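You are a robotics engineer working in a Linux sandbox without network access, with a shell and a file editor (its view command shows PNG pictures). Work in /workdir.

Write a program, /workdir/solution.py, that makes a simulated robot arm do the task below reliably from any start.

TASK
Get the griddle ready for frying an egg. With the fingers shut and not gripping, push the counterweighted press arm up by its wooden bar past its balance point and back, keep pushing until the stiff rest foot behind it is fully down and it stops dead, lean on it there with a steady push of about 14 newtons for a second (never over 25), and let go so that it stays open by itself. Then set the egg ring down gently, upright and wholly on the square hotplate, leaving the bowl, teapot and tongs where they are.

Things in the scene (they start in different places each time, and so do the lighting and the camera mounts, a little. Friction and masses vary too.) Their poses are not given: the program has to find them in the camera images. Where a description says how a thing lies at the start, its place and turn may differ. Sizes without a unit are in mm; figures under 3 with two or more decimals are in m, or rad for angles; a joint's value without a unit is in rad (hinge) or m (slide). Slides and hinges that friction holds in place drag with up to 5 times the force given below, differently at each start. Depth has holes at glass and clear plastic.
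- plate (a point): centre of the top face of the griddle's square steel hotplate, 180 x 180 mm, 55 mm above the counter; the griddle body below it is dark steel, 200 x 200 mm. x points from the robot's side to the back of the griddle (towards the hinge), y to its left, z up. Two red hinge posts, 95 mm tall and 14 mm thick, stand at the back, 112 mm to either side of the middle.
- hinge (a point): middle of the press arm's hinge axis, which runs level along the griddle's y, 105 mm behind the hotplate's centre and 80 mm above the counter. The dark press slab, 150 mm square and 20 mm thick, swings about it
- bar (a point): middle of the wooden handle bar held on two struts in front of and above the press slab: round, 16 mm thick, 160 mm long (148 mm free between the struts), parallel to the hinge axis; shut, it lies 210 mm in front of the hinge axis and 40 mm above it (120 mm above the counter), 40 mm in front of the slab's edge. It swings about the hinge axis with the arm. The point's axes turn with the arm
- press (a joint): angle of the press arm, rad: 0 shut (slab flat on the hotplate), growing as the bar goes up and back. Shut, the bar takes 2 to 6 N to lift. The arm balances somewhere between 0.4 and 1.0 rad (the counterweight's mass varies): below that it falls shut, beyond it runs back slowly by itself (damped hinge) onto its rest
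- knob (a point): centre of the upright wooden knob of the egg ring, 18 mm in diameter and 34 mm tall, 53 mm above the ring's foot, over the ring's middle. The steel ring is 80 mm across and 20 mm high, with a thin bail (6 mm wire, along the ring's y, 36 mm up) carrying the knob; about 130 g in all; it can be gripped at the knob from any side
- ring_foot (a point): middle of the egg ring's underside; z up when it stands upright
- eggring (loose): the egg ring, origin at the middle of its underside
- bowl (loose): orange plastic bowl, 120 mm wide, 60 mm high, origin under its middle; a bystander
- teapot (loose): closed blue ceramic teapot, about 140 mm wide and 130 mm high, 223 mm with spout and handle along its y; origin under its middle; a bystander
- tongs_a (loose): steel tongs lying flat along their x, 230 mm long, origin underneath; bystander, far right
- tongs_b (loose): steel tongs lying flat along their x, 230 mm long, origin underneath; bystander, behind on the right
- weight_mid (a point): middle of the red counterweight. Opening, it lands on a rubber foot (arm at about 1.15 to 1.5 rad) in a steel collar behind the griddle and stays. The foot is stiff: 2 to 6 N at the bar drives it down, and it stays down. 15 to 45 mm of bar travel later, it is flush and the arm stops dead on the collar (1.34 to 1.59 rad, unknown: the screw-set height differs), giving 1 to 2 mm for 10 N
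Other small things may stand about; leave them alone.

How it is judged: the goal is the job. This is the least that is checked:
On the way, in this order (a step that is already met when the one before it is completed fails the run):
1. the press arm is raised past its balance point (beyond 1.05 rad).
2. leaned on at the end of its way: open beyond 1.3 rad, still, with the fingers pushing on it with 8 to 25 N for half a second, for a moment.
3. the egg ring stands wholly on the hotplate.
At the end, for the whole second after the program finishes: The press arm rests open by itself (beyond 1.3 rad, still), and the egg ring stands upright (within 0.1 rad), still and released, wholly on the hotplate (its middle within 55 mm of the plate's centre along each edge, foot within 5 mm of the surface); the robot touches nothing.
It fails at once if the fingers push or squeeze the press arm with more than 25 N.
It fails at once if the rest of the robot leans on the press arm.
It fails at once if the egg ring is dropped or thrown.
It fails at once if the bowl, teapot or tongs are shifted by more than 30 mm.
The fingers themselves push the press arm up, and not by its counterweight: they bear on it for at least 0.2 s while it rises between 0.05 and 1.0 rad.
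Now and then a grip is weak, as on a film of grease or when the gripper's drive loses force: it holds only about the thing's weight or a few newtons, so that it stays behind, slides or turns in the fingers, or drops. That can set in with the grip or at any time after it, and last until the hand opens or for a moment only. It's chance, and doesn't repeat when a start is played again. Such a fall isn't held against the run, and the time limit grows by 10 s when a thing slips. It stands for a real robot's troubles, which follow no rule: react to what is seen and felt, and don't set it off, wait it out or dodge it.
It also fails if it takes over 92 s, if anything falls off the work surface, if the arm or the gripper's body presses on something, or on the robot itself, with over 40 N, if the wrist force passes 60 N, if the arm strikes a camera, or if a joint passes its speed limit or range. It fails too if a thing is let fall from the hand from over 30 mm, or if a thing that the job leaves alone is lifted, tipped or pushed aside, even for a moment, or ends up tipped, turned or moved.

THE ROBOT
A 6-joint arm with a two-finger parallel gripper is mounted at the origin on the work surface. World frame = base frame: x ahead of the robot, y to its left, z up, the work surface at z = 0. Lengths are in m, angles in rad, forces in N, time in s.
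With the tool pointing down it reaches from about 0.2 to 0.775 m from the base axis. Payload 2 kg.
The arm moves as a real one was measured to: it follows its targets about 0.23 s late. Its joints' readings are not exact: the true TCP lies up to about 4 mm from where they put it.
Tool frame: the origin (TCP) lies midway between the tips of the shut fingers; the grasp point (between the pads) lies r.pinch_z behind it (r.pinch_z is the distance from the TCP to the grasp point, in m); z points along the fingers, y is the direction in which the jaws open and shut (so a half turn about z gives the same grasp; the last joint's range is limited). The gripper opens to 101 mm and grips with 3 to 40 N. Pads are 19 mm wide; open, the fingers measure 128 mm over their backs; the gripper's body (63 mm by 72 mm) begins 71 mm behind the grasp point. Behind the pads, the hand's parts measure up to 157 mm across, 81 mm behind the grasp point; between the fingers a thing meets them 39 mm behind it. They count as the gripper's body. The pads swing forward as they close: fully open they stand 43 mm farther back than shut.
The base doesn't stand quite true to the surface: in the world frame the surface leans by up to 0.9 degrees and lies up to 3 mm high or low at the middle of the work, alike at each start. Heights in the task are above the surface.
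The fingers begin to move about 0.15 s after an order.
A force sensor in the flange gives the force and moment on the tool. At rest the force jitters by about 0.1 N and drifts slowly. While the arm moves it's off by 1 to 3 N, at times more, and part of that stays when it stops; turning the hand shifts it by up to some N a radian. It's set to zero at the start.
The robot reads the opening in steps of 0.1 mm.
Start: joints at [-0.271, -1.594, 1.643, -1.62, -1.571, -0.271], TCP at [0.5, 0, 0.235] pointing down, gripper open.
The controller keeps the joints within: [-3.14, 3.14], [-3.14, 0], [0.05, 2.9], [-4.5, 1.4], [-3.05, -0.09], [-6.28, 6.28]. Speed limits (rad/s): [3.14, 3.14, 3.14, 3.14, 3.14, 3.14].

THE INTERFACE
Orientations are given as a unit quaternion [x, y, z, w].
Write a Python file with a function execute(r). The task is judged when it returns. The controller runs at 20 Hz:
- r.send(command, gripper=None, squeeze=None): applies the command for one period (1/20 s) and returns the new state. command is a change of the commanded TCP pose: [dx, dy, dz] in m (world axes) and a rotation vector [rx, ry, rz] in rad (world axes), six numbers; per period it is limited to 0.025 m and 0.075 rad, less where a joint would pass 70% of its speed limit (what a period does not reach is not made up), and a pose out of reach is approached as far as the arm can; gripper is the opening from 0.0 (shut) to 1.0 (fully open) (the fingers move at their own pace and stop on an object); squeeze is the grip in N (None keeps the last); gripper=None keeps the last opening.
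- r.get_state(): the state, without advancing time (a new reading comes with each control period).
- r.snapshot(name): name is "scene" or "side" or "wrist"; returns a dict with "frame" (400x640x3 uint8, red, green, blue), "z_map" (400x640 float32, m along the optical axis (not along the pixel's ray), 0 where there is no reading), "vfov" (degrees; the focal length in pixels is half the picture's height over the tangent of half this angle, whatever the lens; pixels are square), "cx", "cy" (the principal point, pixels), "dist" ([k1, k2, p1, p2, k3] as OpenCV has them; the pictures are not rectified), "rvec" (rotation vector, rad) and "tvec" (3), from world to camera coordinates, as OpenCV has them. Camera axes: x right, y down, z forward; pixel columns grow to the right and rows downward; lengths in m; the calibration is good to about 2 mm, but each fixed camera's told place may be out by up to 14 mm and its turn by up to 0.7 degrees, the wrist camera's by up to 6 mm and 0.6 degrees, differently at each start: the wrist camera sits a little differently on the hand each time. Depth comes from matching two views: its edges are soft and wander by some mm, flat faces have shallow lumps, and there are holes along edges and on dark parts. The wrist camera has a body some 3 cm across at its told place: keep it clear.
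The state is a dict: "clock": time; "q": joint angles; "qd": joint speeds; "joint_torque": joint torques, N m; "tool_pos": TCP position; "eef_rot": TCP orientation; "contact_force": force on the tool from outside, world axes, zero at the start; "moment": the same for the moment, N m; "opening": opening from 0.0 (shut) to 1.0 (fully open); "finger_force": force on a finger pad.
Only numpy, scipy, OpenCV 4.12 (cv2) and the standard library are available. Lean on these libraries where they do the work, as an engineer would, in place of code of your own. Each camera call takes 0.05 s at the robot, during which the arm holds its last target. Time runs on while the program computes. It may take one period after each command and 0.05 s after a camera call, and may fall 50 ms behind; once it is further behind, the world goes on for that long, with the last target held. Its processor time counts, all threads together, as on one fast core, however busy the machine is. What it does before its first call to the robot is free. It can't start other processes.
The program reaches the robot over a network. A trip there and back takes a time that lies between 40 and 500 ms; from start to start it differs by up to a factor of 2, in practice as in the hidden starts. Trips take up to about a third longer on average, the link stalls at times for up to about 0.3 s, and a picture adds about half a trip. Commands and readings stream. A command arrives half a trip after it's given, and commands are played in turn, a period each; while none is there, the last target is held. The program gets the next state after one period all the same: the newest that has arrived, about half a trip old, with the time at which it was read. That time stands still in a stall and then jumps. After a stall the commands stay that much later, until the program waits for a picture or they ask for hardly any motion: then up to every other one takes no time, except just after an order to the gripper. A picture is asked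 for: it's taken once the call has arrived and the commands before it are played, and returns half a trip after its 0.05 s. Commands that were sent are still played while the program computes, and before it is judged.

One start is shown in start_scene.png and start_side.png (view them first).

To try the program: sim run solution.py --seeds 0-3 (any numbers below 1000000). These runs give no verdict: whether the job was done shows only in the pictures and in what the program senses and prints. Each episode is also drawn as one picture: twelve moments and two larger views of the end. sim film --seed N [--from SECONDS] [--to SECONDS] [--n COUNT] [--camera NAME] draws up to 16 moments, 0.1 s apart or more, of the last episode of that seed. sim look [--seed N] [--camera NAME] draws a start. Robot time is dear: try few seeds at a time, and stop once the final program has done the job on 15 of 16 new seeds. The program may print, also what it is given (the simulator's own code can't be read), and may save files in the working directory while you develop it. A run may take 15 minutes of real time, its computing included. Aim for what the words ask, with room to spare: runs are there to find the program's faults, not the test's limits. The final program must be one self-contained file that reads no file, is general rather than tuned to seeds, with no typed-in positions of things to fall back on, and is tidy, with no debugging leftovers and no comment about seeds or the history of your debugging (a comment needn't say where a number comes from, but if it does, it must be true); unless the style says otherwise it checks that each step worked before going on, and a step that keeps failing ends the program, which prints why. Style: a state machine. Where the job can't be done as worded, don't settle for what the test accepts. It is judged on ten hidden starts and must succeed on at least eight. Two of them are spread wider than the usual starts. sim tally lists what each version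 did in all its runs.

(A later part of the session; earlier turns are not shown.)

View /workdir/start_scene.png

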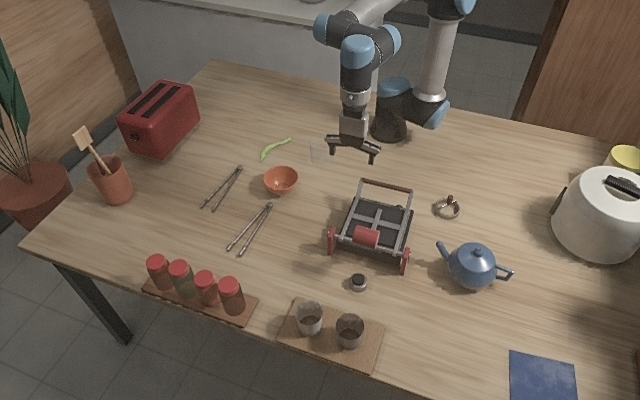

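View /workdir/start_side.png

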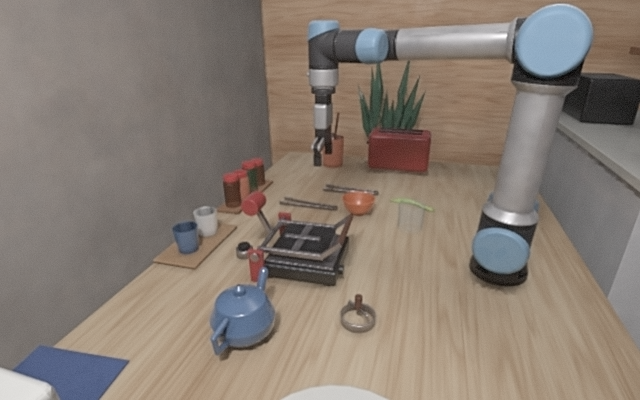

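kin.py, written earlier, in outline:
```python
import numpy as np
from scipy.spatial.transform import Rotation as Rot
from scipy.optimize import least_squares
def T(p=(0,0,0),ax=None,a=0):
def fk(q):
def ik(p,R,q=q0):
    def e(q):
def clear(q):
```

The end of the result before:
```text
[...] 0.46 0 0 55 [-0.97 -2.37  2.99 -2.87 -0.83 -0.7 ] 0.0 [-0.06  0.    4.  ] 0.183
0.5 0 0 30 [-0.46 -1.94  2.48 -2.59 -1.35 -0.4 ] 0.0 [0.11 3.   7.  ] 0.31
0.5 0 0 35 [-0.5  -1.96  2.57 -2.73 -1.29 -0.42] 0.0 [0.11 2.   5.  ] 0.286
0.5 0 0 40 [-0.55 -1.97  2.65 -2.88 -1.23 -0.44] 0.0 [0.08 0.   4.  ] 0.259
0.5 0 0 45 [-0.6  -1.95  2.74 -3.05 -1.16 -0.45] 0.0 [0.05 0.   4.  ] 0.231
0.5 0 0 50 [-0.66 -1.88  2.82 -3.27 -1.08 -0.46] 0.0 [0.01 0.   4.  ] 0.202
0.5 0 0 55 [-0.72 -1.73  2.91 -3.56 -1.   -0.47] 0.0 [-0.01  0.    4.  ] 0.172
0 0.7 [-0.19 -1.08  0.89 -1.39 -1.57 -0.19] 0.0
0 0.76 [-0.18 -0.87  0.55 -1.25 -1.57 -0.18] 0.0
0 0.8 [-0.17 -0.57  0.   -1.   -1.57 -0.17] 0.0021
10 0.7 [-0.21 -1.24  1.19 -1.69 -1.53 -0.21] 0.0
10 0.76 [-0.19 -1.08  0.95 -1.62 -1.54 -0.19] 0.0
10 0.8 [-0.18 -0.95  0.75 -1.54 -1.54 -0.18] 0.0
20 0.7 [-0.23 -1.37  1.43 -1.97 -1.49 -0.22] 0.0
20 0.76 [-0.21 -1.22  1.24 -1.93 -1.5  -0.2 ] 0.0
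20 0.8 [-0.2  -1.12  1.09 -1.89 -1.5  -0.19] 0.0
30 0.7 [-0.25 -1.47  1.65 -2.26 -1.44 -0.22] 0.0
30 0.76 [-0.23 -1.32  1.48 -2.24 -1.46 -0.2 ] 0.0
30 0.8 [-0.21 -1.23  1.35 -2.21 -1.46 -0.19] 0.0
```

```bash
cd /workdir; python3 - <<'E'
from kin import *
import itertools
for al,be in [(35,0),(40,0),(40,15),(40,-15),(40,20),(45,20),(45,25),(37,15)]:
  out=[]
  for bx,by,yaw in itertools.product((.40,.43,.47),(-.13,-.03,.08),(-.4,-.2,0,.3)):
    q=q0
    for f in (.5,1):
      R=ori(yaw,np.radians(al*f))@Rot.from_euler('x',np.radians(be*f)).as_matrix();p=np.array([bx,by,.12])+R@[-.024,0,.02]
      q,e=ik(p,R,q)
    out.append((round(clear(q)[0][0],3),round(q[2],2),round(q[4],2),bx,by,yaw))
  out.sort();print(al,be,R[:,2].round(2),[tuple(map(float,o)) for o in out[:4]],max(o[1] for o in out),max(o[2] for o in out))
E
```

```text
35 0 [ 0.55  0.17 -0.82] [(0.038, 2.75, -1.31, 0.4, -0.03, -0.2), (0.044, 2.73, -1.41, 0.4, 0.08, 0.0), (0.045, 2.73, -1.12, 0.4, -0.03, 0.0), (0.048, 2.73, -1.55, 0.4, -0.03, -0.4)] 2.75 -0.96
40 0 [ 0.61  0.19 -0.77] [(0.006, 2.83, -1.24, 0.4, -0.03, -0.2), (0.013, 2.82, -1.36, 0.4, 0.08, 0.0), (0.017, 2.8, -1.0, 0.4, -0.03, 0.0), (0.018, 2.8, -1.55, 0.4, -0.03, -0.4)] 2.83 -0.87
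40 15 [ 0.52  0.43 -0.74] [(-0.001, 2.84, -1.07, 0.4, 0.08, -0.2), (0.002, 2.84, -1.38, 0.4, 0.08, -0.4), (0.005, 2.83, -0.97, 0.4, -0.03, -0.4), (0.015, 2.81, -1.06, 0.43, -0.03, -0.4)] 2.84 -0.83
40 -15 [ 0.67 -0.06 -0.74] [(-0.001, 2.84, -1.03, 0.4, -0.03, 0.3), (0.002, 2.84, -1.5, 0.4, -0.03, 0.0), (0.004, 2.84, -1.47, 0.4, 0.08, 0.3), (0.004, 2.84, -1.17, 0.4, -0.13, 0.0)] 2.84 -0.89
40 20 [ 0.48  0.51 -0.72] [(-0.013, 2.88, -1.16, 0.4, 0.08, -0.4), (0.002, 2.84, -0.91, 0.4, 0.08, -0.2), (0.009, 2.83, -1.22, 0.43, 0.08, -0.4), (0.013, 2.81, -0.97, 0.43, 0.08, -0.2)] 2.88 -0.8
45 20 [ 0.53  0.52 -0.66] [(-0.042, 2.95, -1.14, 0.4, 0.08, -0.4), (-0.02, 2.89, -0.82, 0.4, 0.08, -0.2), (-0.018, 2.89, -0.91, 0.43, 0.08, -0.2), (-0.017, 2.9, -1.22, 0.43, 0.08, -0.4)] 2.95 -0.73
45 25 [ 0.49  0.59 -0.64] [(-0.042, 2.95, -0.89, 0.4, 0.08, -0.4), (-0.033, 2.94, -1.01, 0.43, 0.08, -0.4), (-0.015, 2.88, -0.77, 0.43, 0.08, -0.2), (-0.006, 2.86, -0.73, 0.43, -0.03, -0.4)] 2.95 -0.7
37 15 [ 0.48  0.42 -0.77] [(0.017, 2.8, -1.11, 0.4, 0.08, -0.2), (0.018, 2.8, -1.37, 0.4, 0.08, -0.4), (0.021, 2.79, -1.02, 0.4, -0.03, -0.4), (0.034, 2.76, -1.09, 0.43, -0.03, -0.4)] 2.8 -0.88
```

```bash
cd /workdir; cat > head.py <<'E'
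"""Open a counterweighted griddle press, seat it on its stop and put the egg ring on the hotplate.

All things are found in the wrist camera's depth pictures. The job is a state machine (class Job):
each state does one step, checks it and names the next state.
"""
import cv2
import numpy as np
from scipy import ndimage
from scipy.optimize import least_squares
from scipy.spatial import cKDTree
from scipy.spatial.transform import Rotation

PERIOD = 0.05
UP = np.array([0.0, 0.0, 1.0])

# Griddle. Its frame has the origin on the counter under the middle of the hotplate.
PLATE_HALF, PLATE_TOP, BODY_HALF = 0.090, 0.055, 0.100
HINGE = np.array([0.105, 0.0, 0.080])
BAR_SHUT = HINGE + [-0.210, 0.0, 0.040]
BAR_RADIUS, BAR_LENGTH = 0.008, 0.160
SWING = np.hypot(0.210, 0.040)
BAR_PHASE = np.arctan2(0.040, 0.210)
POST_Y = 0.112

# Egg ring. Its frame has the origin in the middle of its underside.
RING_RADIUS, RING_HEIGHT = 0.040, 0.020
KNOB_RADIUS, KNOB_BOTTOM, KNOB_TOP = 0.009, 0.036, 0.070

# Hand.
FULL_OPENING = 0.101
FINGER_SIDE = 0.0077      # from the tool axis to the fingertips' flat side, as the wrist camera sees it
WRIST_LENGTH = 0.334      # from the TCP back to the wrist's bending axis


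class StepFailed(Exception):
    """A step did not work. `retry` names the state to go on with; None ends the program."""

    def __init__(self, reason, retry=None):
        super().__init__(reason)
        self.retry = retry


# ---------------------------------------------------------------- geometry

def unit(v):
    return v / np.linalg.norm(v)


def smoothstep(u):
    u = np.clip(u, 0.0, 1.0)
    return u * u * (3 - 2 * u)


def hand_turn(heading, tilt):
    """Tool orientation with level jaws, the fingers swung up from straight down towards `heading`."""
    return Rotation.from_euler("ZYX", [heading, -tilt, np.pi])


class Frame:
    """A rigid frame given in world coordinates."""

    def __init__(self, origin, turn):
        self.origin, self.turn = np.array(origin, float), turn

    @classmethod
    def from_axes(cls, origin, z, x_hint):
        y = unit(np.cross(z, x_hint))
        return cls(origin, Rotation.from_matrix(np.column_stack([np.cross(y, z), y, z])))

    @property
    def z(self):
        return self.turn.as_matrix()[:, 2]

    def world(self, p):
        return np.asarray(p) @ self.turn.as_matrix().T + self.origin

    def local(self, p):
        return (np.asarray(p) - self.origin) @ self.turn.as_matrix()


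def bar_centre(angle):
    """The bar's middle in the griddle frame at a press angle."""
    return HINGE + SWING * np.array([-np.cos(angle + BAR_PHASE), 0.0, np.sin(angle + BAR_PHASE)])


def bar_tangent(angle):
    """The direction in which the bar opens, in the griddle frame."""
    return np.array([np.sin(angle + BAR_PHASE), 0.0, np.cos(angle + BAR_PHASE)])


def press_angle(p):
    """The press angle that puts the bar in the direction of the griddle-frame point(s) p."""
    return np.arctan2(p[..., 2] - HINGE[2], HINGE[0] - p[..., 0]) - BAR_PHASE


# ---------------------------------------------------------------- perception

class HeightMap:
    """The highest point over each cell of a grid, for points given in the counter's frame."""

    CELL = 0.003
    CORNER = np.array([0.15, -0.60])
    SHAPE = (250, 400)

    def __init__(self, points):
        ij = np.floor((points[:, :2] - self.CORNER) / self.CELL).astype(int)
        inside = ((ij >= 0) & (ij < self.SHAPE)).all(axis=1)
        self.height = np.zeros(self.SHAPE, np.float32)
        np.maximum.at(self.height, tuple(ij[inside].T), points[inside, 2].astype(np.float32))

    def place(self, ij):
        return self.CORNER + (np.asarray(ij) + 0.5) * self.CELL


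class WristCamera:
    """Turns wrist pictures into world points, without the hand's own and without smeared edges."""

    def __init__(self, arm):
        self.arm = arm
        self.rays = None
        self.shift = np.zeros(3)

    def _tool_points(self):
        """A picture's points in the tool frame, which of them are sound, and the tool frame."""
        shot = self.arm.r.snapshot("wrist")
        tool = self.arm.measured()
        depth = shot["z_map"]
        rows, cols = depth.shape
        focal = rows / 2 / np.tan(np.radians(shot["vfov"]) / 2)
        if self.rays is None:
            lens = np.array([[focal, 0, shot["cx"]], [0, focal, shot["cy"]], [0, 0, 1]])
            pixels = np.dstack(np.meshgrid(np.arange(cols), np.arange(rows))).astype(np.float32)
            flat = cv2.undistortPoints(pixels.reshape(-1, 1, 2), lens, np.asarray(shot["dist"]))
            self.rays = np.dstack([flat.reshape(rows, cols, 2), np.ones((rows, cols), np.float32)])
        kernel = np.ones((3, 3), np.uint8)
        spread = cv2.dilate(depth, kernel) - cv2.erode(np.where(depth > 0, depth, np.float32(9)), kernel)
        sound = (depth > 0) & (spread < 0.003 + 6 * depth / focal)
        to_camera = Rotation.from_rotvec(shot["rvec"])
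        camera = Frame(-to_camera.inv().apply(shot["tvec"]), to_camera.inv())
        mount = Frame(tool.local(camera.origin), tool.turn.inv() * camera.turn)
        return mount.world(self.rays[sound] * depth[sound, None]), tool

    def look(self, calibrate=False):
        points, tool = self._tool_points()
        if calibrate:
            self._calibrate(points)
        points += self.shift
        half_width = 0.020 + self.arm.state["opening"] * FULL_OPENING / 2
        fingertips = (points[:, 2] < 0.003) & (np.abs(points[:, 0]) < 0.012) & (np.abs(points[:, 1]) < half_width)
        hand = (points[:, 2] < -0.030) & (points[:, 0] < 0.045) & (np.abs(points[:, 1]) < 0.085)
        return tool.world(points[~(fingertips | hand)])

    def _calibrate(self, points):
        """Find the camera's mounting error from where it sees the shut fingertips."""
        tips = points[(np.abs(points - [FINGER_SIDE, 0.0, -0.008]) < [0.012, 0.025, 0.018]).all(axis=1)]
        if len(tips) < 200:
            raise StepFailed("the wrist camera does not see the fingertips", "survey")
        side = np.median(tips[:, 0])
        face = tips[np.abs(tips[:, 0] - side) < 0.0015]
        middle = np.percentile(face[:, 1], [3, 97]).mean()
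        end = np.percentile(face[:, 2], 98)
        self.shift = np.array([FINGER_SIDE - side, -middle, -0.003 - end])
        print("DBG cal", np.round([side, middle, end], 4), len(face))


def fit_counter(points):
    """The counter's frame: the world frame, leaned and raised to fit the points near z = 0."""
    low = points[(np.abs(points[:, 2]) < 0.025) & (points[:, 0] < 0.8)][::20]
    if len(low) < 300:
        raise StepFailed("the counter is not in view", "survey")
    design = np.column_stack([low[:, :2], np.ones(len(low))])
    a, b, c = least_squares(lambda k: design @ k - low[:, 2], [0.0, 0.0, np.median(low[:, 2])],
                            loss="cauchy", f_scale=0.001).x
    return Frame.from_axes([0.0, 0.0, c], unit(np.array([-a, -b, 1.0])), [1.0, 0.0, 0.0])


def fit_bar(local, centre):
    """Fit the bar near `centre` to griddle-frame points; returns its middle and its yaw there."""
    near = local[(np.hypot(*(local - centre)[:, ::2].T) < 0.022) & (np.abs(local[:, 1] - centre[1]) < 0.105)]
    wood = near[np.abs(near[:, 1] - centre[1]) < 0.060]
    if len(wood) < 100:
        return None
    wood = wood[::max(1, len(wood) // 600)]

    def off_axis(k, p):
        return np.hypot(p[:, 0] - k[0] + k[2] * (p[:, 1] - centre[1]), p[:, 2] - k[1])

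    start = [np.median(wood[:, 0]), np.median(wood[:, 2]) - 0.006, 0.0]
    k = least_squares(lambda k: off_axis(k, wood) - BAR_RADIUS, start, loss="cauchy", f_scale=0.001,
                      x_scale=[1, 1, 20]).x
    if np.mean(np.abs(off_axis(k, wood) - BAR_RADIUS) < 0.0025) < 0.6:
        return None
    ends = np.percentile(near[off_axis(k, near) < BAR_RADIUS + 0.003, 1], [0.5, 99.5])
    if abs(np.ptp(ends) - BAR_LENGTH) > 0.025:
        return None
    return np.array([k[0] - k[2] * (ends.mean() - centre[1]), ends.mean(), k[1]]), np.arctan(k[2])


def refine_griddle(points, griddle):
    """Correct a shut griddle's frame by its bar; None if the bar is not where the frame has it."""
    bar = fit_bar(griddle.local(points), BAR_SHUT)
    if bar is None:
        return None
    turn = griddle.turn * Rotation.from_euler("z", bar[1])
    return Frame(griddle.world(bar[0]) - turn.apply(BAR_SHUT), turn)


def find_griddle(points, counter):
    """Find the shut griddle: a level rod at the bar's height with the press slab behind it."""
    grid = HeightMap(counter.local(points))
    band = np.abs(grid.height - BAR_SHUT[2] - 0.004) < 0.010
    labels, count = ndimage.label(ndimage.binary_closing(band, np.ones((3, 3))), np.ones((3, 3)))
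    for label in range(1, count + 1):
        cells = grid.place(np.argwhere(labels == label))
        if len(cells) < 60:
            continue
        middle = cells.mean(axis=0)
        across = np.linalg.svd(cells - middle, full_matrices=False)[2][1]
        across *= np.sign(across @ middle)
        turn = counter.turn * Rotation.from_euler("z", np.arctan2(across[1], across[0]))
        rough = Frame(counter.world([*middle, BAR_SHUT[2]]) - turn.apply(BAR_SHUT), turn)
        local = rough.local(points)
        slab = local[(np.abs(local[:, :2] - [-0.02, 0.0]) < [0.03, 0.05]).all(axis=1), 2]
        if len(slab) > 50 and 0.065 < np.median(slab) < 0.100:
            griddle = refine_griddle(points, rough)
            if griddle is not None:
                return griddle
    raise StepFailed("the griddle's bar was not found", "survey")


def ring_distances(points, foot, axis):
    """Signed distances of points to the ring's wall and knob, and their radius and height about it."""
    height = (points - foot) @ axis
    radius = np.sqrt(np.maximum(((points - foot) ** 2).sum(axis=1) - height ** 2, 0.0))

    def box(across, along):
        return np.hypot(np.maximum(across, 0), np.maximum(along, 0)) + np.minimum(np.maximum(across, along), 0)

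    wall = box(np.abs(radius - RING_RADIUS + 0.0015) - 0.0015, np.abs(height - RING_HEIGHT / 2) - RING_HEIGHT / 2)
    knob = box(radius - KNOB_RADIUS, np.abs(height - (KNOB_TOP + KNOB_BOTTOM) / 2) - (KNOB_TOP - KNOB_BOTTOM) / 2)
    return wall, knob, radius, height


def ring_score(points, ring):
    """The share of the wall that is seen, less a penalty for points where the ring has nothing."""
    wall, knob, radius, height = ring_distances(points, ring.origin, ring.z)
    local = ring.local(points[np.abs(wall) < 0.004])
    seen = np.count_nonzero(np.histogram(np.arctan2(local[:, 1], local[:, 0]), 24, (-np.pi, np.pi))[0]) / 24
    around = (radius < RING_RADIUS + 0.012) & (height > 0.004) & (height < KNOB_TOP + 0.020)
    bail = np.abs(height - 0.031) < 0.012
    stray = around & (np.minimum(wall, knob) > 0.006) & ~bail
    return seen - 2 * stray.sum() / max(around.sum(), 1)


def fit_ring(points, ring):
    """Refine the ring's frame on the points around it."""
    points = points[::max(1, len(points) // 700)]

    def misfit(k):
        wall, knob, _, _ = ring_distances(points, ring.origin + k[:3], unit(ring.turn.apply([k[3], k[4], 0.04])))
        return np.minimum(wall, knob)

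    k = np.zeros(5)
    for scale in (0.003, 0.001):
        k = least_squares(misfit, k, loss="cauchy", f_scale=scale, x_scale=0.005, max_nfev=15).x
    return Frame.from_axes(ring.origin + k[:3], unit(ring.turn.apply([k[3], k[4], 0.04])), [1.0, 0.0, 0.0])


def loose_points(points, counter, griddle):
    """The points that belong neither to the counter nor to the opened griddle."""
    points = points[counter.local(points)[:, 2] > 0.007]
    local = griddle.local(points)
    body = (np.abs(local[:, :2]) < BODY_HALF + 0.004).all(axis=1) & (local[:, 2] < PLATE_TOP + 0.005)
    press = (local[:, 0] > 0.060) & (local[:, 0] < 0.250) & (np.abs(local[:, 1]) < POST_Y + 0.020)
    return points[~(body | press) & (local[:, 2] < 0.145)]


def find_ring(points, counter):
    """Find the ring, upright or leaning, among loose points: a slim peak with a hoop under it."""
    grid = HeightMap(counter.local(points))
    peaks = (grid.height == ndimage.maximum_filter(grid.height, 13)) & (grid.height > 0.050)
    tree = cKDTree(points)
    axes = [UP] + [Rotation.from_euler("ZY", [heading, lean]).apply(UP)
                   for lean in (0.25, 0.5, 0.75) for heading in np.arange(0, 2 * np.pi, 0.2 / lean)]
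    best, best_score = None, 0.55
    for ij in np.argwhere(peaks):
        peak = counter.world([*grid.place(ij), grid.height[tuple(ij)]])
        near = points[tree.query_ball_point(peak, 0.100)]
        cap = near[(near[:, 2] > peak[2] - 0.012) & (np.linalg.norm(near - peak, axis=1) < 0.035)]
        if len(near) < 60 or len(cap) < 5 or np.ptp(cap[:, :2], axis=0).max() > 0.032:
            continue
        top = cap.mean(axis=0)
        few = near[::max(1, len(near) // 400)]
        guesses = [Frame.from_axes(top - (KNOB_TOP - 0.002) * axis, axis, [1.0, 0.0, 0.0]) for axis in axes]
        guess = max(guesses, key=lambda ring: ring_score(few, ring))
        ring = fit_ring(near[ring_distances(near, guess.origin, guess.z)[2] < RING_RADIUS + 0.015], guess)
        score = ring_score(near, ring)
        print("DBG cand", peak.round(3), ring.origin.round(4), ring.z.round(2), round(score, 2))
        if score > best_score:
            best, best_score = ring, score
    return best


# ---------------------------------------------------------------- motion

class Arm:
    """Streams poses to the robot and keeps track of the commanded pose."""

    def __init__(self, r):
        self.r = r
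        self.state = r.get_state()
        self.target = self.measured()
        self.bias = np.zeros(3)
        self.forces = [np.zeros(3)]

    def measured(self):
        self.state = self.r.get_state()
        return Frame(self.state["tool_pos"], Rotation.from_quat(self.state["eef_rot"]))

    def force(self, periods=1):
        """The force on the tool since the last tare, averaged over the last readings."""
        return np.mean(self.forces[-periods:], axis=0) - self.bias

    def step(self, pose, **gripper):
        """Command `pose` for one period; returns whether the reading that came back is a new one."""
        command = np.r_[pose.origin - self.target.origin, (pose.turn * self.target.turn.inv()).as_rotvec()]
        clock = self.state["clock"]
        self.state = self.r.send(command, **gripper)
        self.target = pose
        self.forces = self.forces[-19:] + [np.array(self.state["contact_force"])]
        return self.state["clock"] > clock

    def hold(self, seconds, **gripper):
        """Keep the target while `seconds` worth of new readings come in."""
        periods = max(1, round(seconds / PERIOD))
        while periods:
            periods -= self.step(self.target, **gripper)
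            gripper = {}

    def tare(self):
        self.hold(0.25)
        self.bias = np.mean(self.forces[-5:], axis=0)

    def move(self, goal, speed=0.30, spin=0.9, limit=20.0, watch=None):
        """Go straight to `goal` with a soft start and stop. Backs off and fails on meeting `limit` N."""
        start = self.target
        shift, twist = goal.origin - start.origin, (goal.turn * start.turn.inv()).as_rotvec()
        seconds = 1.5 * max(np.linalg.norm(shift) / speed, np.linalg.norm(twist) / spin) + 0.15
        periods = int(np.ceil(seconds / PERIOD))
        for u in smoothstep(np.arange(1, periods + 1) / periods):
            self.step(Frame(start.origin + u * shift, Rotation.from_rotvec(u * twist) * start.turn))
            self._guard(limit)
            if watch:
                watch()

    def settle(self, limit=20.0):
        """Wait until the arm has caught up with its target."""
        for _ in range(40):
            self.step(self.target)
            self._guard(limit)
            if self.lag() < 0.001 and np.abs(self.state["qd"]).max() < 0.015:
                return
        self.target = self.measured()
        raise StepFailed("the arm did not reach its target")

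    def lag(self):
        return np.linalg.norm(self.target.origin - self.state["tool_pos"])

    def _guard(self, limit):
        if np.linalg.norm(self.force(2)) > limit:
            here = self.measured()
            self.move(Frame(here.origin + 0.004 * unit(self.force(2)), here.turn), limit=np.inf)
            raise StepFailed("the hand ran into something")
E
cat > job0.py <<'E'

class Job:
    def __init__(self, r):
        self.arm = Arm(r)
        self.camera = WristCamera(self.arm)

    def finger_pose(self, angle, tilt, depth, gap=0.0):
        turn = hand_turn(0.0, tilt)
        tcp = bar_centre(angle) - turn.apply([BAR_RADIUS + FINGER_SIDE + gap, 0.0, -depth])
        return Frame(self.griddle.world(tcp), self.griddle.turn * turn)

    def go(self):
        arm=self.arm; rad=np.radians
        arm.hold(0.05,gripper=0.0,squeeze=20)
        arm.move(Frame([.42,0,.39],hand_turn(0,rad(15)))); arm.settle()
        pts=self.camera.look(True); self.counter=fit_counter(pts); self.griddle=find_griddle(pts,self.counter)
        print(arm.state['clock'],self.counter.origin,self.counter.z,self.griddle.origin,self.griddle.turn.as_euler('ZYX'))
        ring=find_ring(loose_points(pts,self.counter,self.griddle),self.counter)
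        arm.move(self.finger_pose(0,rad(25),-.05,.01)); arm.settle()
        self.griddle=refine_griddle(self.camera.look(),self.griddle)
        print(arm.state['clock'],self.griddle.origin,self.griddle.turn.as_euler('ZYX'))
        arm.tare()
        for t0 in rad(np.arange(42,32,-1)):
            if np.hypot(*self.finger_pose(0,t0,.024).world([0,0,-WRIST_LENGTH])[:2])>.225: break
        arm.move(self.finger_pose(0,rad(25),.024,.01),speed=.12,limit=8)
        arm.move(self.finger_pose(0,t0,.024,.004),limit=8,spin=.5); arm.settle(); arm.tare()
        G=self.griddle
        def rep(tag,a):
            f=G.turn.inv().apply(-arm.force()); t=bar_tangent(a); n=unit(bar_centre(a)-HINGE)
            m=arm.measured(); b=G.local(m.world([BAR_RADIUS+FINGER_SIDE,0,-.016]))
            print(tag,'%.2f a=%.3f meas=%.4f Ft=%.1f Fr=%.1f Fy=%.1f lag=%.2f'%(arm.state['clock'],a,press_angle(b),f@t,f@n,f[1],arm.lag()*1e3))
            return f@t
        a=-.015;i=0
        def pose(a): return self.finger_pose(a,np.interp(a,[.55,1.12],[t0,rad(8)]),np.interp(a,[0,.5,1.1],[.024,.014,.016]))
        while a<1.12:
            a+=np.interp(a,[0,.1],[.06,.22])*PERIOD*np.clip((14-np.linalg.norm(arm.force(2)))/5,0,1)
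            arm.step(pose(a)); i+=1
            if i%3==0: rep('L',a)
            if i>300: return
        a-=.02
        arm.move(pose(a)); arm.settle(); arm.tare()
        for k in range(3):
            loc=G.local(self.camera.look()); c=loc[(abs(loc[:,1])<.06)&(abs(np.hypot(*(loc-HINGE)[:,::2].T)-SWING)<.015)]
            an=np.median(press_angle(c)); b=fit_bar(loc,bar_centre(an)); print(arm.state['clock'],'bar',an,b and (press_angle(b[0]),np.linalg.norm(b[0]-HINGE),b))
            arm.hold(.5)
        while a<1.25:
            a+=.1*PERIOD; arm.step(pose(a)); i+=1
            if i%3==0: rep('M',a)
        while a<1.65:
            a+=.003/SWING*PERIOD; arm.step(pose(a)); i+=1
            F=-arm.force()@G.turn.apply(bar_tangent(a))
            if i%6==0 or F>6.5: rep('S',a)
            if F>10: break
        for k in range(20): arm.step(arm.target); rep('H',a)
        for k in range(20): a-=.0002/SWING; arm.step(pose(a)); rep('B',a)
        arm.move(self.finger_pose(a,rad(8),.016,.05)); arm.settle(); rep('E',a)
        self.camera.look()
        arm.r.snapshot('side')
        h=np.arctan2(ring.origin[1],ring.origin[0]); T=hand_turn(h,rad(30))
        arm.move(Frame(G.world([-.08,0,.28]),arm.target.turn))
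        arm.move(Frame(ring.origin+[-.03,0,.16],T)); arm.settle()
        pts=self.camera.look(); ring=find_ring(loose_points(pts,self.counter,G),self.counter)
        arm.hold(.8,gripper=.5)
        g=ring.world([0,0,.062])+T.apply([0,0,.015])
        arm.move(Frame(g+[0,0,.04],T));arm.move(Frame(g,T),speed=.08); arm.settle(); arm.tare()
        self.camera.look()
        arm.step(arm.target,gripper=0,squeeze=20)
        for k in range(25): arm.step(arm.target); print('G',round(arm.state['opening']*101,1),round(arm.state['finger_force'],1),arm.force().round(1))
        arm.move(Frame(g+[0,0,.085],T),speed=.12); arm.settle(); arm.hold(.3); print(arm.force(5),arm.state['finger_force'],arm.state['opening'])
        self.camera.look()
        T2=G.turn*hand_turn(0,rad(30)); g=G.world([-.015,0,.055+.062])+T2.apply([0,0,.015])
        arm.move(Frame(g+[0,0,.03],T2),speed=.15); arm.move(Frame(g+[0,0,.008],T2)); arm.settle(); self.camera.look(); arm.tare()
        for k in range(100):
            arm.step(Frame(arm.target.origin-[0,0,.00015],T2)); 
            if k%5==0 or arm.force()[2]>1: print('P',round((arm.state['tool_pos'][2]-g[2])*1e3,2),round(arm.lag()*1e3,2),arm.force().round(1))
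            if arm.force()[2]>4: break
        for k in range(8): arm.step(arm.target); print('P',round((arm.state['tool_pos'][2]-g[2])*1e3,2),round(arm.lag()*1e3,2),arm.force().round(1))
        arm.hold(1,gripper=.5); arm.move(Frame(g+[-.03,0,.07],T2)); arm.settle()
        find_ring(loose_points(self.camera.look(),self.counter,G),self.counter)

def execute(r): Job(r).go()
E
cat > rec.py <<'E'

_execute = execute
class _Rec:
    def __init__(s, r): s.r=r; s.pinch_z=r.pinch_z; s.log=[]; s.shots=[]
    def get_state(s): return s.r.get_state()
    def send(s,c,**k):
        st=s.r.send(c,**k); s.log.append((np.array(c),k,st)); return st
    def snapshot(s,n):
        x=s.r.snapshot(n); s.shots.append((n,x,s.r.get_state())); return x
def execute(r):
    import pickle,time
    R=_Rec(r)
    try: _execute(R)
    finally:
        n='data/r%d.pkl'%(time.time()*1000%1e9); print('saved',n)
        pickle.dump((R.log,R.shots),open(n,'wb'))
E
cat > off.py <<'E'
import numpy as np,pickle,glob,time
from head import *
class FR:
    def __init__(s,shot,st): s.shot,s.st=shot,st
    def get_state(s): return s.st
    def snapshot(s,n): return s.shot
if __name__=='__main__':
  for f in sorted(glob.glob('data/c*.pkl')):
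    D=pickle.load(open(f,'rb')); cam=WristCamera(Arm(FR(D['w1'],D['s1'])))
    t=time.time();p=cam.look(True);t1=time.time();c=fit_counter(p);g=find_griddle(p,c);t2=time.time()
    print(c.origin,c.z,g.origin,g.turn.as_euler('ZYX'),c.local(g.origin))
    find_ring(loose_points(p,c,g),c);print(t1-t,t2-t1,time.time()-t2)
E
python3 off.py
```

```text
DBG cal [ 0.008  -0.0045 -0.007 ] 1001
[0.         0.         0.00283013] [9.86001341e-03 1.57911922e-04 9.99951376e-01] [ 0.5831185   0.04374602 -0.00352615] [0.19844456 0.0096978  0.00178904] [ 0.58315276  0.04374702 -0.00059951]
DBG cand [0.213 0.434 0.132] [0.2074 0.4361 0.0509] [ 0.05 -0.04  1.  ] 0.29
DBG cand [ 0.398 -0.304  0.07 ] [ 0.4026 -0.3044 -0.0009] [-0.05 -0.05  1.  ] 0.91
DBG cand [0.617 0.275 0.099] [0.586  0.2926 0.0612] [ 0.48 -0.39  0.78] -0.95
0.06192946434020996 0.051914215087890625 0.10182642936706543
DBG cal [ 0.0056  0.0012 -0.0047] 1108
[0.         0.         0.00033235] [0.0069693  0.0082589  0.99994161] [ 0.55468481 -0.12219271 -0.0023488 ] [-0.18789955  0.00530417 -0.00941551] [ 5.54697055e-01 -1.22166395e-01  1.75603660e-04]
DBG cand [0.215 0.438 0.127] [0.2106 0.4372 0.0467] [ 0.09 -0.05  0.99] 0.38
DBG cand [0.464 0.389 0.065] [ 0.4677  0.3859 -0.0057] [-0.03  0.05  1.  ] 0.91
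DBG cand [0.602 0.23  0.1  ] [0.5864 0.2422 0.0648] [ 0.47 -0.12  0.88] 0.04
DBG cand [0.617 0.333 0.124] [0.6098 0.3178 0.0655] [ 0.16 -0.07  0.99] 0.41
0.05362534523010254 0.04918527603149414 0.14406800270080566
DBG cal [ 0.0105 -0.0003 -0.0071] 959
[0.         0.         0.00137655] [ 0.01011682 -0.00173297  0.99994732] [ 0.55489661  0.0248765  -0.00409467] [0.02821033 0.0100641  0.00201764] [5.54923996e-01 2.48669847e-02 9.97415594e-05]
DBG cand [0.213 0.439 0.133] [0.2074 0.439  0.0517] [ 0.07 -0.09  0.99] 0.33
DBG cand [0.482 0.256 0.068] [ 0.4782  0.2541 -0.0027] [-0.03  0.06  1.  ] 0.96
DBG cand [0.555 0.295 0.103] [0.5539 0.3168 0.05  ] [-0.   -0.28  0.96] -0.1
0.04249382019042969 0.05653023719787598 0.11059880256652832
DBG cal [ 0.0073  0.0013 -0.0076] 921
[0.         0.         0.00280824] [ 0.00933879 -0.00575562  0.99993983] [ 0.54712446 -0.05625076 -0.00305112] [-0.21327936  0.01034572  0.00364851] [ 5.47152294e-01 -5.62835569e-02 -4.25765870e-04]
DBG cand [0.213 0.436 0.135] [0.2085 0.4385 0.053 ] [ 0.05 -0.07  1.  ] 0.27
DBG cand [0.476 0.229 0.072] [ 4.781e-01  2.365e-01 -2.000e-04] [-0.01  0.04  1.  ] 0.95
DBG cand [0.617 0.295 0.101] [0.6077 0.3087 0.0872] [-0.96  0.3  -0.01] -0.06
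0.03658890724182129 0.04157423973083496 0.10785889625549316
```

```bash
cd /workdir; sed -i 's/-0.003 - end/-0.0066 - end/' head.py; sed -i 's/\[.024,.014,.016\]/[.025,.016,.018]/' job0.py; cat head.py job0.py rec.py > dev.py; sim run dev.py --seeds 0
```

```text
seed 0: ran (56.33 s, 0.4 s of it while the program computed)
  peaks (forces smoothed over 0.04 s; joint_speed as a share of its limit): {'wrist_N': 23.12, 'joint_speed': 0.27}
  printed:
    DBG cal [ 0.0074  0.0014 -0.0068] 882
    1.7083 [0.         0.         0.00748157] [ 0.00957529 -0.00562911  0.99993831] [ 0.54629489 -0.05661236  0.00163865] [-0.21605051  0.01055967  0.00344556]
    DBG cand [0.201 0.43  0.133] [0.2058 0.4347 0.0576] [ 0.04 -0.15  0.99] 0.47
    DBG cand [0.479 0.238 0.076] [0.4781 0.2366 0.004 ] [-0.03  0.02  1.  ] 1.0
    DBG cand [0.617 0.295 0.109] [0.605  0.3045 0.0644] [ 0.17 -0.02  0.99] 0.05
    3.95 [ 0.5464904  -0.05696079  0.00188581] [-0.21312866  0.01054956  0.0034764 ]
    L 7.30 a=-0.006 meas=-0.0383 Ft=0.1 Fr=-0.1 Fy=0.1 lag=3.36
    L 7.45 a=0.003 meas=-0.0365 Ft=-0.0 Fr=0.3 Fy=0.1 lag=3.11
    L 7.60 a=0.014 meas=-0.0304 Ft=2.4 Fr=-0.3 Fy=0.2 lag=3.90
    L 7.75 a=0.027 meas=-0.0241 Ft=3.5 Fr=-2.8 Fy=0.2 lag=5.56
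    L 7.90 a=0.043 meas=-0.0125 Ft=3.2 Fr=-3.0 Fy=-0.2 lag=6.91
    L 8.05 a=0.064 meas=0.0028 Ft=3.8 Fr=-1.8 Fy=-0.4 lag=8.46
    L 8.20 a=0.091 meas=0.0222 Ft=3.2 Fr=-0.5 Fy=-0.2 lag=10.38
    L 8.35 a=0.123 meas=0.0464 Ft=2.5 Fr=0.7 Fy=0.6 lag=12.57
    L 8.50 a=0.156 meas=0.0760 Ft=3.0 Fr=1.6 Fy=-0.7 lag=13.78
    L 8.65 a=0.189 meas=0.1096 Ft=3.5 Fr=2.0 Fy=1.0 lag=14.14
    L 8.80 a=0.222 meas=0.1444 Ft=2.8 Fr=2.1 Fy=-0.5 lag=14.21
    L 8.95 a=0.255 meas=0.1796 Ft=3.4 Fr=0.6 Fy=0.8 lag=14.19
    L 9.10 a=0.288 meas=0.2146 Ft=2.7 Fr=1.2 Fy=0.1 lag=14.15
    L 9.25 a=0.321 meas=0.2495 Ft=2.0 Fr=1.5 Fy=-0.0 lag=14.09
    L 9.40 a=0.354 meas=0.2843 Ft=1.9 Fr=0.9 Fy=0.3 lag=14.04
    L 9.55 a=0.387 meas=0.3187 Ft=2.1 Fr=2.0 Fy=-0.0 lag=14.01
    L 9.70 a=0.420 meas=0.3492 Ft=1.7 Fr=1.8 Fy=0.2 lag=14.77
    L 9.85 a=0.453 meas=0.3798 Ft=1.0 Fr=1.3 Fy=-0.0 lag=15.50
    L 10.00 a=0.486 meas=0.4126 Ft=1.9 Fr=1.8 Fy=-0.4 lag=15.71
    L 10.15 a=0.519 meas=0.4461 Ft=1.7 Fr=2.0 Fy=-0.9 lag=15.62
    L 10.30 a=0.552 meas=0.4798 Ft=0.7 Fr=1.4 Fy=0.5 lag=15.43
    L 10.45 a=0.585 meas=0.5131 Ft=1.8 Fr=0.6 Fy=-0.9 lag=14.89
    L 10.60 a=0.618 meas=0.5461 Ft=0.5 Fr=-0.5 Fy=-0.2 lag=14.53
    L 10.75 a=0.651 meas=0.5798 Ft=0.7 Fr=-1.2 Fy=0.5 lag=14.25
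    L 10.90 a=0.684 meas=0.6132 Ft=0.2 Fr=0.3 Fy=0.0 lag=14.11
    L 11.05 a=0.717 meas=0.6463 Ft=-0.3 Fr=0.4 Fy=-0.6 lag=14.04
    L 11.20 a=0.750 meas=0.6794 Ft=1.6 Fr=-0.0 Fy=-0.7 lag=14.00
    L 11.35 a=0.783 meas=0.7125 Ft=0.6 Fr=-0.2 Fy=0.3 lag=13.97
    L 11.50 a=0.816 meas=0.7455 Ft=1.1 Fr=1.8 Fy=0.3 lag=13.94
    L 11.65 a=0.849 meas=0.7785 Ft=-0.9 Fr=-0.2 Fy=0.2 lag=13.92
    L 11.80 a=0.882 meas=0.8115 Ft=-0.2 Fr=0.3 Fy=0.2 lag=13.89
    L 11.95 a=0.915 meas=0.8445 Ft=-1.2 Fr=1.7 Fy=0.6 lag=13.88
    L 12.10 a=0.948 meas=0.8775 Ft=0.1 Fr=1.1 Fy=0.4 lag=13.86
    L 12.25 a=0.981 meas=0.9104 Ft=0.0 Fr=0.5 Fy=-0.7 lag=13.85
    L 12.40 a=1.014 meas=0.9433 Ft=1.1 Fr=0.9 Fy=0.1 lag=13.85
    L 12.55 a=1.047 meas=0.9763 Ft=-0.1 Fr=-0.1 Fy=-0.5 lag=13.83
    L 12.70 a=1.080 meas=1.0092 Ft=-0.1 Fr=0.7 Fy=1.1 lag=13.82
    L 12.85 a=1.113 meas=1.0422 Ft=0.4 Fr=0.3 Fy=0.5 lag=13.82
    13.8833 bar 1.348349714129237 (np.float64(1.3456075419155868), np.float64(0.21382769080666056), (array([0.09709731, 0.00126205, 0.29367788]), np.float64(0.0025021820708817566)))
    14.5 bar 1.3485608207689104 (np.float64(1.3455291644495153), np.float64(0.21388802562025486), (array([0.09707833, 0.00125572, 0.29373759]), np.float64(3.230766445111523e-05)))
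    15.125 bar 1.3484065020542455 (np.float64(1.3458207259523682), np.float64(0.21382413142958387), (array([0.09714298, 0.00118757, 0.29367643]), np.float64(0.002676728511623782)))
    M 15.72 a=1.114 meas=1.1031 Ft=-0.1 Fr=-0.0 Fy=0.2 lag=1.98
    M 15.88 a=1.129 meas=1.1067 Ft=-0.1 Fr=-0.1 Fy=0.0 lag=4.38
    M 16.02 a=1.144 meas=1.1178 Ft=-0.6 Fr=0.0 Fy=0.4 lag=5.33
    M 16.18 a=1.159 meas=1.1314 Ft=-0.1 Fr=-0.0 Fy=0.0 lag=5.72
    M 16.32 a=1.174 meas=1.1457 Ft=-0.2 Fr=-0.2 Fy=0.1 lag=5.91
    M 16.40 a=1.189 meas=1.1531 Ft=0.5 Fr=-0.2 Fy=0.6 lag=7.55
    M 16.62 a=1.204 meas=1.1748 Ft=-0.1 Fr=0.4 Fy=-0.2 lag=6.16
    M 16.77 a=1.219 meas=1.1883 Ft=0.2 Fr=-0.1 Fy=-0.2 lag=6.51
    M 16.93 a=1.234 meas=1.2028 Ft=-0.8 Fr=0.3 Fy=0.1 lag=6.65
    M 17.07 a=1.249 meas=1.2177 Ft=-0.5 Fr=-0.4 Fy=-0.1 lag=6.69
    S 17.38 a=1.258 meas=1.2464 Ft=-0.4 Fr=0.5 Fy=0.3 lag=2.44
    S 17.68 a=1.262 meas=1.2571 Ft=0.2 Fr=0.5 Fy=0.3 lag=1.07
    S 17.98 a=1.266 meas=1.2619 Ft=0.2 Fr=-0.0 Fy=-0.2 lag=0.95
    S 18.27 a=1.270 meas=1.2662 Ft=0.0 Fr=0.3 Fy=0.1 lag=0.94
    S 18.57 a=1.275 meas=1.2705 Ft=-0.1 Fr=-0.4 Fy=0.1 lag=0.94
    S 18.88 a=1.279 meas=1.2747 Ft=-0.1 Fr=0.2 Fy=0.0 lag=0.94
    S 19.18 a=1.283 meas=1.2790 Ft=-0.2 Fr=0.0 Fy=-0.2 lag=0.94
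    S 19.48 a=1.287 meas=1.2832 Ft=-0.1 Fr=0.5 Fy=0.1 lag=0.94
    S 19.77 a=1.291 meas=1.2875 Ft=-0.1 Fr=-0.1 Fy=-0.1 lag=0.94
    S 20.07 a=1.296 meas=1.2917 Ft=-0.3 Fr=-0.0 Fy=-0.4 lag=0.94
    S 20.38 a=1.300 meas=1.2960 Ft=-0.4 Fr=-0.0 Fy=0.1 lag=0.94
    S 20.68 a=1.304 meas=1.3002 Ft=-0.6 Fr=0.3 Fy=-0.2 lag=0.94
    S 20.98 a=1.308 meas=1.3045 Ft=-0.5 Fr=0.3 Fy=-0.0 lag=0.94
    S 21.27 a=1.312 meas=1.3087 Ft=-0.3 Fr=-0.3 Fy=-0.4 lag=0.94
    S 21.57 a=1.317 meas=1.3130 Ft=-0.2 Fr=0.0 Fy=-0.5 lag=0.94
    S 21.88 a=1.321 meas=1.3172 Ft=-0.2 Fr=0.4 Fy=-0.0 lag=0.94
    S 22.18 a=1.325 meas=1.3214 Ft=0.0 Fr=-0.1 Fy=-0.2 lag=0.94
    S 22.48 a=1.329 meas=1.3257 Ft=-0.6 Fr=0.1 Fy=-0.4 lag=0.94
    S 22.77 a=1.334 meas=1.3300 Ft=-0.3 Fr=0.3 Fy=-0.0 lag=0.94
    S 23.07 a=1.338 meas=1.3342 Ft=-0.4 Fr=-0.4 Fy=0.2 lag=0.94
    S 23.38 a=1.342 meas=1.3384 Ft=-0.1 Fr=0.1 Fy=-0.4 lag=0.94
    S 23.68 a=1.346 meas=1.3427 Ft=0.2 Fr=-0.2 Fy=0.3 lag=0.94
    S 23.98 a=1.350 meas=1.3466 Ft=1.4 Fr=-0.4 Fy=0.2 lag=1.01
    S 24.27 a=1.355 meas=1.3501 Ft=2.9 Fr=-1.2 Fy=0.1 lag=1.19
    S 24.57 a=1.359 meas=1.3543 Ft=3.1 Fr=-1.4 Fy=0.0 lag=1.20
    S 24.88 a=1.363 meas=1.3585 Ft=3.5 Fr=-1.8 Fy=-0.2 lag=1.19
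    S 25.18 a=1.367 meas=1.3628 Ft=3.4 Fr=-1.9 Fy=0.1 lag=1.18
    S 25.48 a=1.371 meas=1.3671 Ft=3.1 Fr=-1.8 Fy=-0.4 lag=1.17
    S 25.77 a=1.376 meas=1.3714 Ft=3.4 Fr=-2.6 Fy=-0.4 lag=1.17
    S 26.07 a=1.380 meas=1.3757 Ft=3.2 Fr=-2.8 Fy=-0.0 lag=1.16
    S 26.38 a=1.384 meas=1.3800 Ft=3.0 Fr=-2.7 Fy=0.1 lag=1.16
    S 26.68 a=1.388 meas=1.3843 Ft=3.5 Fr=-2.7 Fy=-0.1 lag=1.15
    S 26.92 a=1.392 meas=1.3877 Ft=3.3 Fr=-2.7 Fy=0.1 lag=1.32
    S 27.27 a=1.397 meas=1.3919 Ft=3.1 Fr=-2.8 Fy=-0.1 lag=1.34
    S 27.57 a=1.401 meas=1.3952 Ft=3.4 Fr=-3.0 Fy=-0.4 lag=1.54
    S 27.88 a=1.405 meas=1.3993 Ft=3.4 Fr=-2.9 Fy=0.0 lag=1.56
    S 28.18 a=1.409 meas=1.4036 Ft=3.5 Fr=-2.9 Fy=-0.2 lag=1.56
    S 28.42 a=1.414 meas=1.4071 Ft=3.9 Fr=-3.4 Fy=-0.3 lag=1.72
    S 28.77 a=1.418 meas=1.4120 Ft=3.4 Fr=-2.8 Fy=-0.6 lag=1.57
    S 29.07 a=1.422 meas=1.4157 Ft=2.8 Fr=-2.8 Fy=-0.2 lag=1.69
    S 29.38 a=1.426 meas=1.4199 Ft=3.5 Fr=-2.8 Fy=-0.1 lag=1.70
    S 29.68 a=1.430 meas=1.4241 Ft=3.5 Fr=-2.5 Fy=-0.2 lag=1.71
    S 29.98 a=1.435 meas=1.4284 Ft=3.4 Fr=-2.6 Fy=-0.8 lag=1.71
    S 30.15 a=1.439 meas=1.4309 Ft=3.5 Fr=-2.8 Fy=-0.0 lag=2.08
    S 30.57 a=1.443 meas=1.4369 Ft=3.1 Fr=-2.6 Fy=0.1 lag=1.71
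    S 30.88 a=1.447 meas=1.4412 Ft=3.2 Fr=-2.9 Fy=-0.2 lag=1.70
    S 31.18 a=1.451 meas=1.4445 Ft=6.7 Fr=-4.1 Fy=-0.4 lag=1.90
    S 31.23 a=1.452 meas=1.4448 Ft=7.9 Fr=-4.8 Fy=-0.2 lag=1.99
    S 31.27 a=1.453 meas=1.4451 Ft=9.3 Fr=-4.6 Fy=-0.3 lag=2.09
    S 31.32 a=1.454 meas=1.4453 Ft=10.7 Fr=-5.2 Fy=-0.0 lag=2.19
    H 31.38 a=1.454 meas=1.4456 Ft=11.9 Fr=-5.5 Fy=0.1 lag=2.13
    H 31.43 a=1.454 meas=1.4459 Ft=13.3 Fr=-6.1 Fy=0.3 lag=2.08
    H 31.48 a=1.454 meas=1.4461 Ft=14.7 Fr=-6.6 Fy=-0.0 lag=2.03
    H 31.52 a=1.454 meas=1.4465 Ft=14.8 Fr=-6.3 Fy=0.1 lag=1.94
    H 31.57 a=1.454 meas=1.4472 Ft=15.0 Fr=-6.5 Fy=0.5 lag=1.81
    H 31.62 a=1.454 meas=1.4477 Ft=16.6 Fr=-7.3 Fy=0.1 lag=1.70
    H 31.68 a=1.454 meas=1.4479 Ft=17.8 Fr=-7.5 Fy=0.1 lag=1.65
    H 31.73 a=1.454 meas=1.4482 Ft=18.9 Fr=-7.7 Fy=0.3 lag=1.61
    H 31.77 a=1.454 meas=1.4483 Ft=19.6 Fr=-8.4 Fy=0.3 lag=1.59
    H 31.82 a=1.454 meas=1.4484 Ft=19.9 Fr=-8.3 Fy=-0.1 lag=1.56
    H 31.88 a=1.454 meas=1.4485 Ft=20.5 Fr=-8.5 Fy=0.3 lag=1.56
    H 31.93 a=1.454 meas=1.4485 Ft=21.0 Fr=-7.9 Fy=0.2 lag=1.54
    H 31.98 a=1.454 meas=1.4485 Ft=21.1 Fr=-8.4 Fy=0.4 lag=1.54
    H 32.02 a=1.454 meas=1.4486 Ft=21.2 Fr=-8.4 Fy=0.3 lag=1.53
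    H 32.08 a=1.454 meas=1.4486 Ft=21.1 Fr=-8.6 Fy=0.2 lag=1.53
    H 32.12 a=1.454 meas=1.4486 Ft=21.3 Fr=-8.7 Fy=0.1 lag=1.53
    H 32.17 a=1.454 meas=1.4486 Ft=21.4 Fr=-8.4 Fy=0.4 lag=1.53
    H 32.23 a=1.454 meas=1.4486 Ft=21.4 Fr=-8.5 Fy=0.2 lag=1.53
    H 32.27 a=1.454 meas=1.4486 Ft=21.5 Fr=-8.3 Fy=0.3 lag=1.53
    H 32.33 a=1.454 meas=1.4486 Ft=21.4 Fr=-8.5 Fy=0.3 lag=1.53
    B 32.38 a=1.453 meas=1.4486 Ft=21.4 Fr=-8.4 Fy=0.4 lag=1.33
    B 32.42 a=1.452 meas=1.4486 Ft=21.1 Fr=-8.6 Fy=0.2 lag=1.13
    B 32.48 a=1.451 meas=1.4486 Ft=21.2 Fr=-8.8 Fy=0.3 lag=0.94
    B 32.52 a=1.450 meas=1.4486 Ft=20.6 Fr=-8.5 Fy=0.1 lag=0.76
    B 32.58 a=1.449 meas=1.4484 Ft=20.0 Fr=-8.3 Fy=0.3 lag=0.60
    B 32.62 a=1.448 meas=1.4482 Ft=19.1 Fr=-7.6 Fy=0.3 lag=0.45
    B 32.67 a=1.447 meas=1.4480 Ft=17.4 Fr=-7.3 Fy=0.5 lag=0.33
    B 32.73 a=1.446 meas=1.4478 Ft=15.9 Fr=-7.2 Fy=0.4 lag=0.25
    B 32.77 a=1.445 meas=1.4475 Ft=14.3 Fr=-6.8 Fy=0.4 lag=0.26
    B 32.83 a=1.444 meas=1.4472 Ft=12.6 Fr=-6.0 Fy=0.7 lag=0.32
    B 32.88 a=1.443 meas=1.4469 Ft=10.9 Fr=-5.2 Fy=0.6 lag=0.42
    B 32.92 a=1.442 meas=1.4466 Ft=9.4 Fr=-4.8 Fy=0.7 lag=0.54
    B 32.98 a=1.441 meas=1.4462 Ft=7.6 Fr=-4.3 Fy=0.4 lag=0.66
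    B 33.02 a=1.440 meas=1.4459 Ft=5.6 Fr=-3.5 Fy=0.2 lag=0.79
    B 33.08 a=1.439 meas=1.4455 Ft=3.8 Fr=-3.2 Fy=0.2 lag=0.91
    B 33.12 a=1.439 meas=1.4452 Ft=2.4 Fr=-2.3 Fy=-0.0 lag=1.04
    B 33.17 a=1.438 meas=1.4447 Ft=-0.3 Fr=-0.7 Fy=-0.1 lag=1.14
    B 33.23 a=1.437 meas=1.4441 Ft=-0.7 Fr=-0.4 Fy=-0.2 lag=1.20
    B 33.27 a=1.436 meas=1.4433 Ft=-1.0 Fr=-0.4 Fy=-0.4 lag=1.21
    B 33.33 a=1.435 meas=1.4424 Ft=-0.8 Fr=-0.4 Fy=-0.1 lag=1.22
    E 34.38 a=1.435 meas=1.2008 Ft=-1.1 Fr=-0.2 Fy=-0.1 lag=0.39
    DBG cand [0.221 0.406 0.072] [0.2237 0.4234 0.0249] [ 0.15 -0.44  0.89] 0.32
    DBG cand [0.482 0.235 0.073] [0.4763 0.2369 0.0013] [ 0.02 -0.01  1.  ] 0.79
    DBG cand [0.614 0.301 0.079] [0.6094 0.3675 0.0451] [-0.05 -0.95  0.3 ] 0.06
    G 50.5 0.0 [0.1 0.1 0.2]
    G 50.5 0.0 [-0.   0.1  0.2]
    G 50.5 0.0 [0.1 0.2 0.4]
    G 45.4 0.0 [-0.1  0.2  0.1]
    G 39.1 0.0 [0.4 0.2 0.1]
    G 32.8 0.0 [0.3 0.3 0.2]
    G 26.4 0.0 [0.1 0.  0. ]
    G 20.0 0.7 [ 1.4 -4.   1.5]
    G 16.7 19.1 [-0.7 -0.4  1.9]
    G 16.7 19.0 [-0.1 -0.4  1.8]
    G 16.7 19.0 [-0.3 -0.4  1.7]
    G 16.7 19.0 [-0.1 -0.1  1.8]
    G 16.7 19.0 [-0.1 -0.1  1.9]
    G 16.7 19.0 [ 0.2 -0.1  1.8]
    G 16.7 19.0 [-0.  -0.1  1.9]
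    G 16.7 19.0 [ 0.2 -0.2  1.6]
    G 16.7 19.0 [-0.  -0.2  1.9]
    G 16.7 19.0 [-0.2  0.2  1.7]
    G 16.7 19.0 [ 0. -0.  2.]
    G 16.7 19.0 [ 0.2 -0.1  1.9]
    G 16.7 19.0 [ 0.1 -0.   1.6]
    G 16.7 19.0 [-0.  -0.2  1.8]
    G 16.7 19.0 [ 0.1 -0.1  2. ]
    G 16.7 19.0 [ 0.2 -0.3  2. ]
    G 16.7 19.0 [-0.3 -0.1  2. ]
    [ 0.26427614 -0.49247265 -1.97518366] 18.728266954421997 0.16581349206349205
    P 7.8 0.14 [-0.1 -0.   0.1]
    P 7.61 0.52 [-0.   0.3  0.3]
    P 6.95 0.61 [0.1 0.1 0. ]
    P 6.21 0.63 [ 0.3 -0.2 -0.2]
    P 5.46 0.63 [-0.2  0.3 -0.1]
    P 4.72 0.63 [ 0.1 -0.3 -0.4]
    P 3.97 0.63 [ 0.1  0.1 -0.5]
    P 3.44 0.85 [-0.1  0.   0. ]
    P 2.61 0.78 [-0.1 -0.3 -0.4]
    P 1.98 0.89 [-0.1 -0.2 -0.1]
    P 1.25 0.91 [-0.   0.2 -0.4]
    P 0.53 0.94 [ 0.2 -0.1  0.4]
    P 0.37 1.07 [-0.5  0.3  1.5]
    P 0.29 1.14 [-0.6 -0.1  1.5]
    P 0.22 1.22 [-0.2  0.   2.7]
    P 0.15 1.31 [-0.6  0.6  3.2]
    P 0.09 1.4 [-0.8  0.7  3.8]
    P 0.02 1.49 [-0.8  0.5  4.3]
    P -0.04 1.44 [-1.1  0.7  5. ]
    P -0.1 1.4 [-1.   0.6  5.6]
    P -0.13 1.39 [-1.3  0.3  6.6]
    P -0.16 1.39 [-1.7  0.6  7.5]
    P -0.18 1.4 [-1.7  0.5  8.9]
    P -0.2 1.41 [-1.9  0.5  9.3]
    P -0.21 1.42 [-1.8  0.1  9.6]
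    P -0.21 1.44 [-1.8  0.3  9.9]
    DBG cand [ 0.531 -0.05   0.129] [ 0.5329 -0.0536  0.0567] [ 0.01 -0.01  1.  ] 1.0
    saved data/r224885396.pkl
seed 0 drawn, picture: /workdir/pics/film_5_0.png
1 run
```

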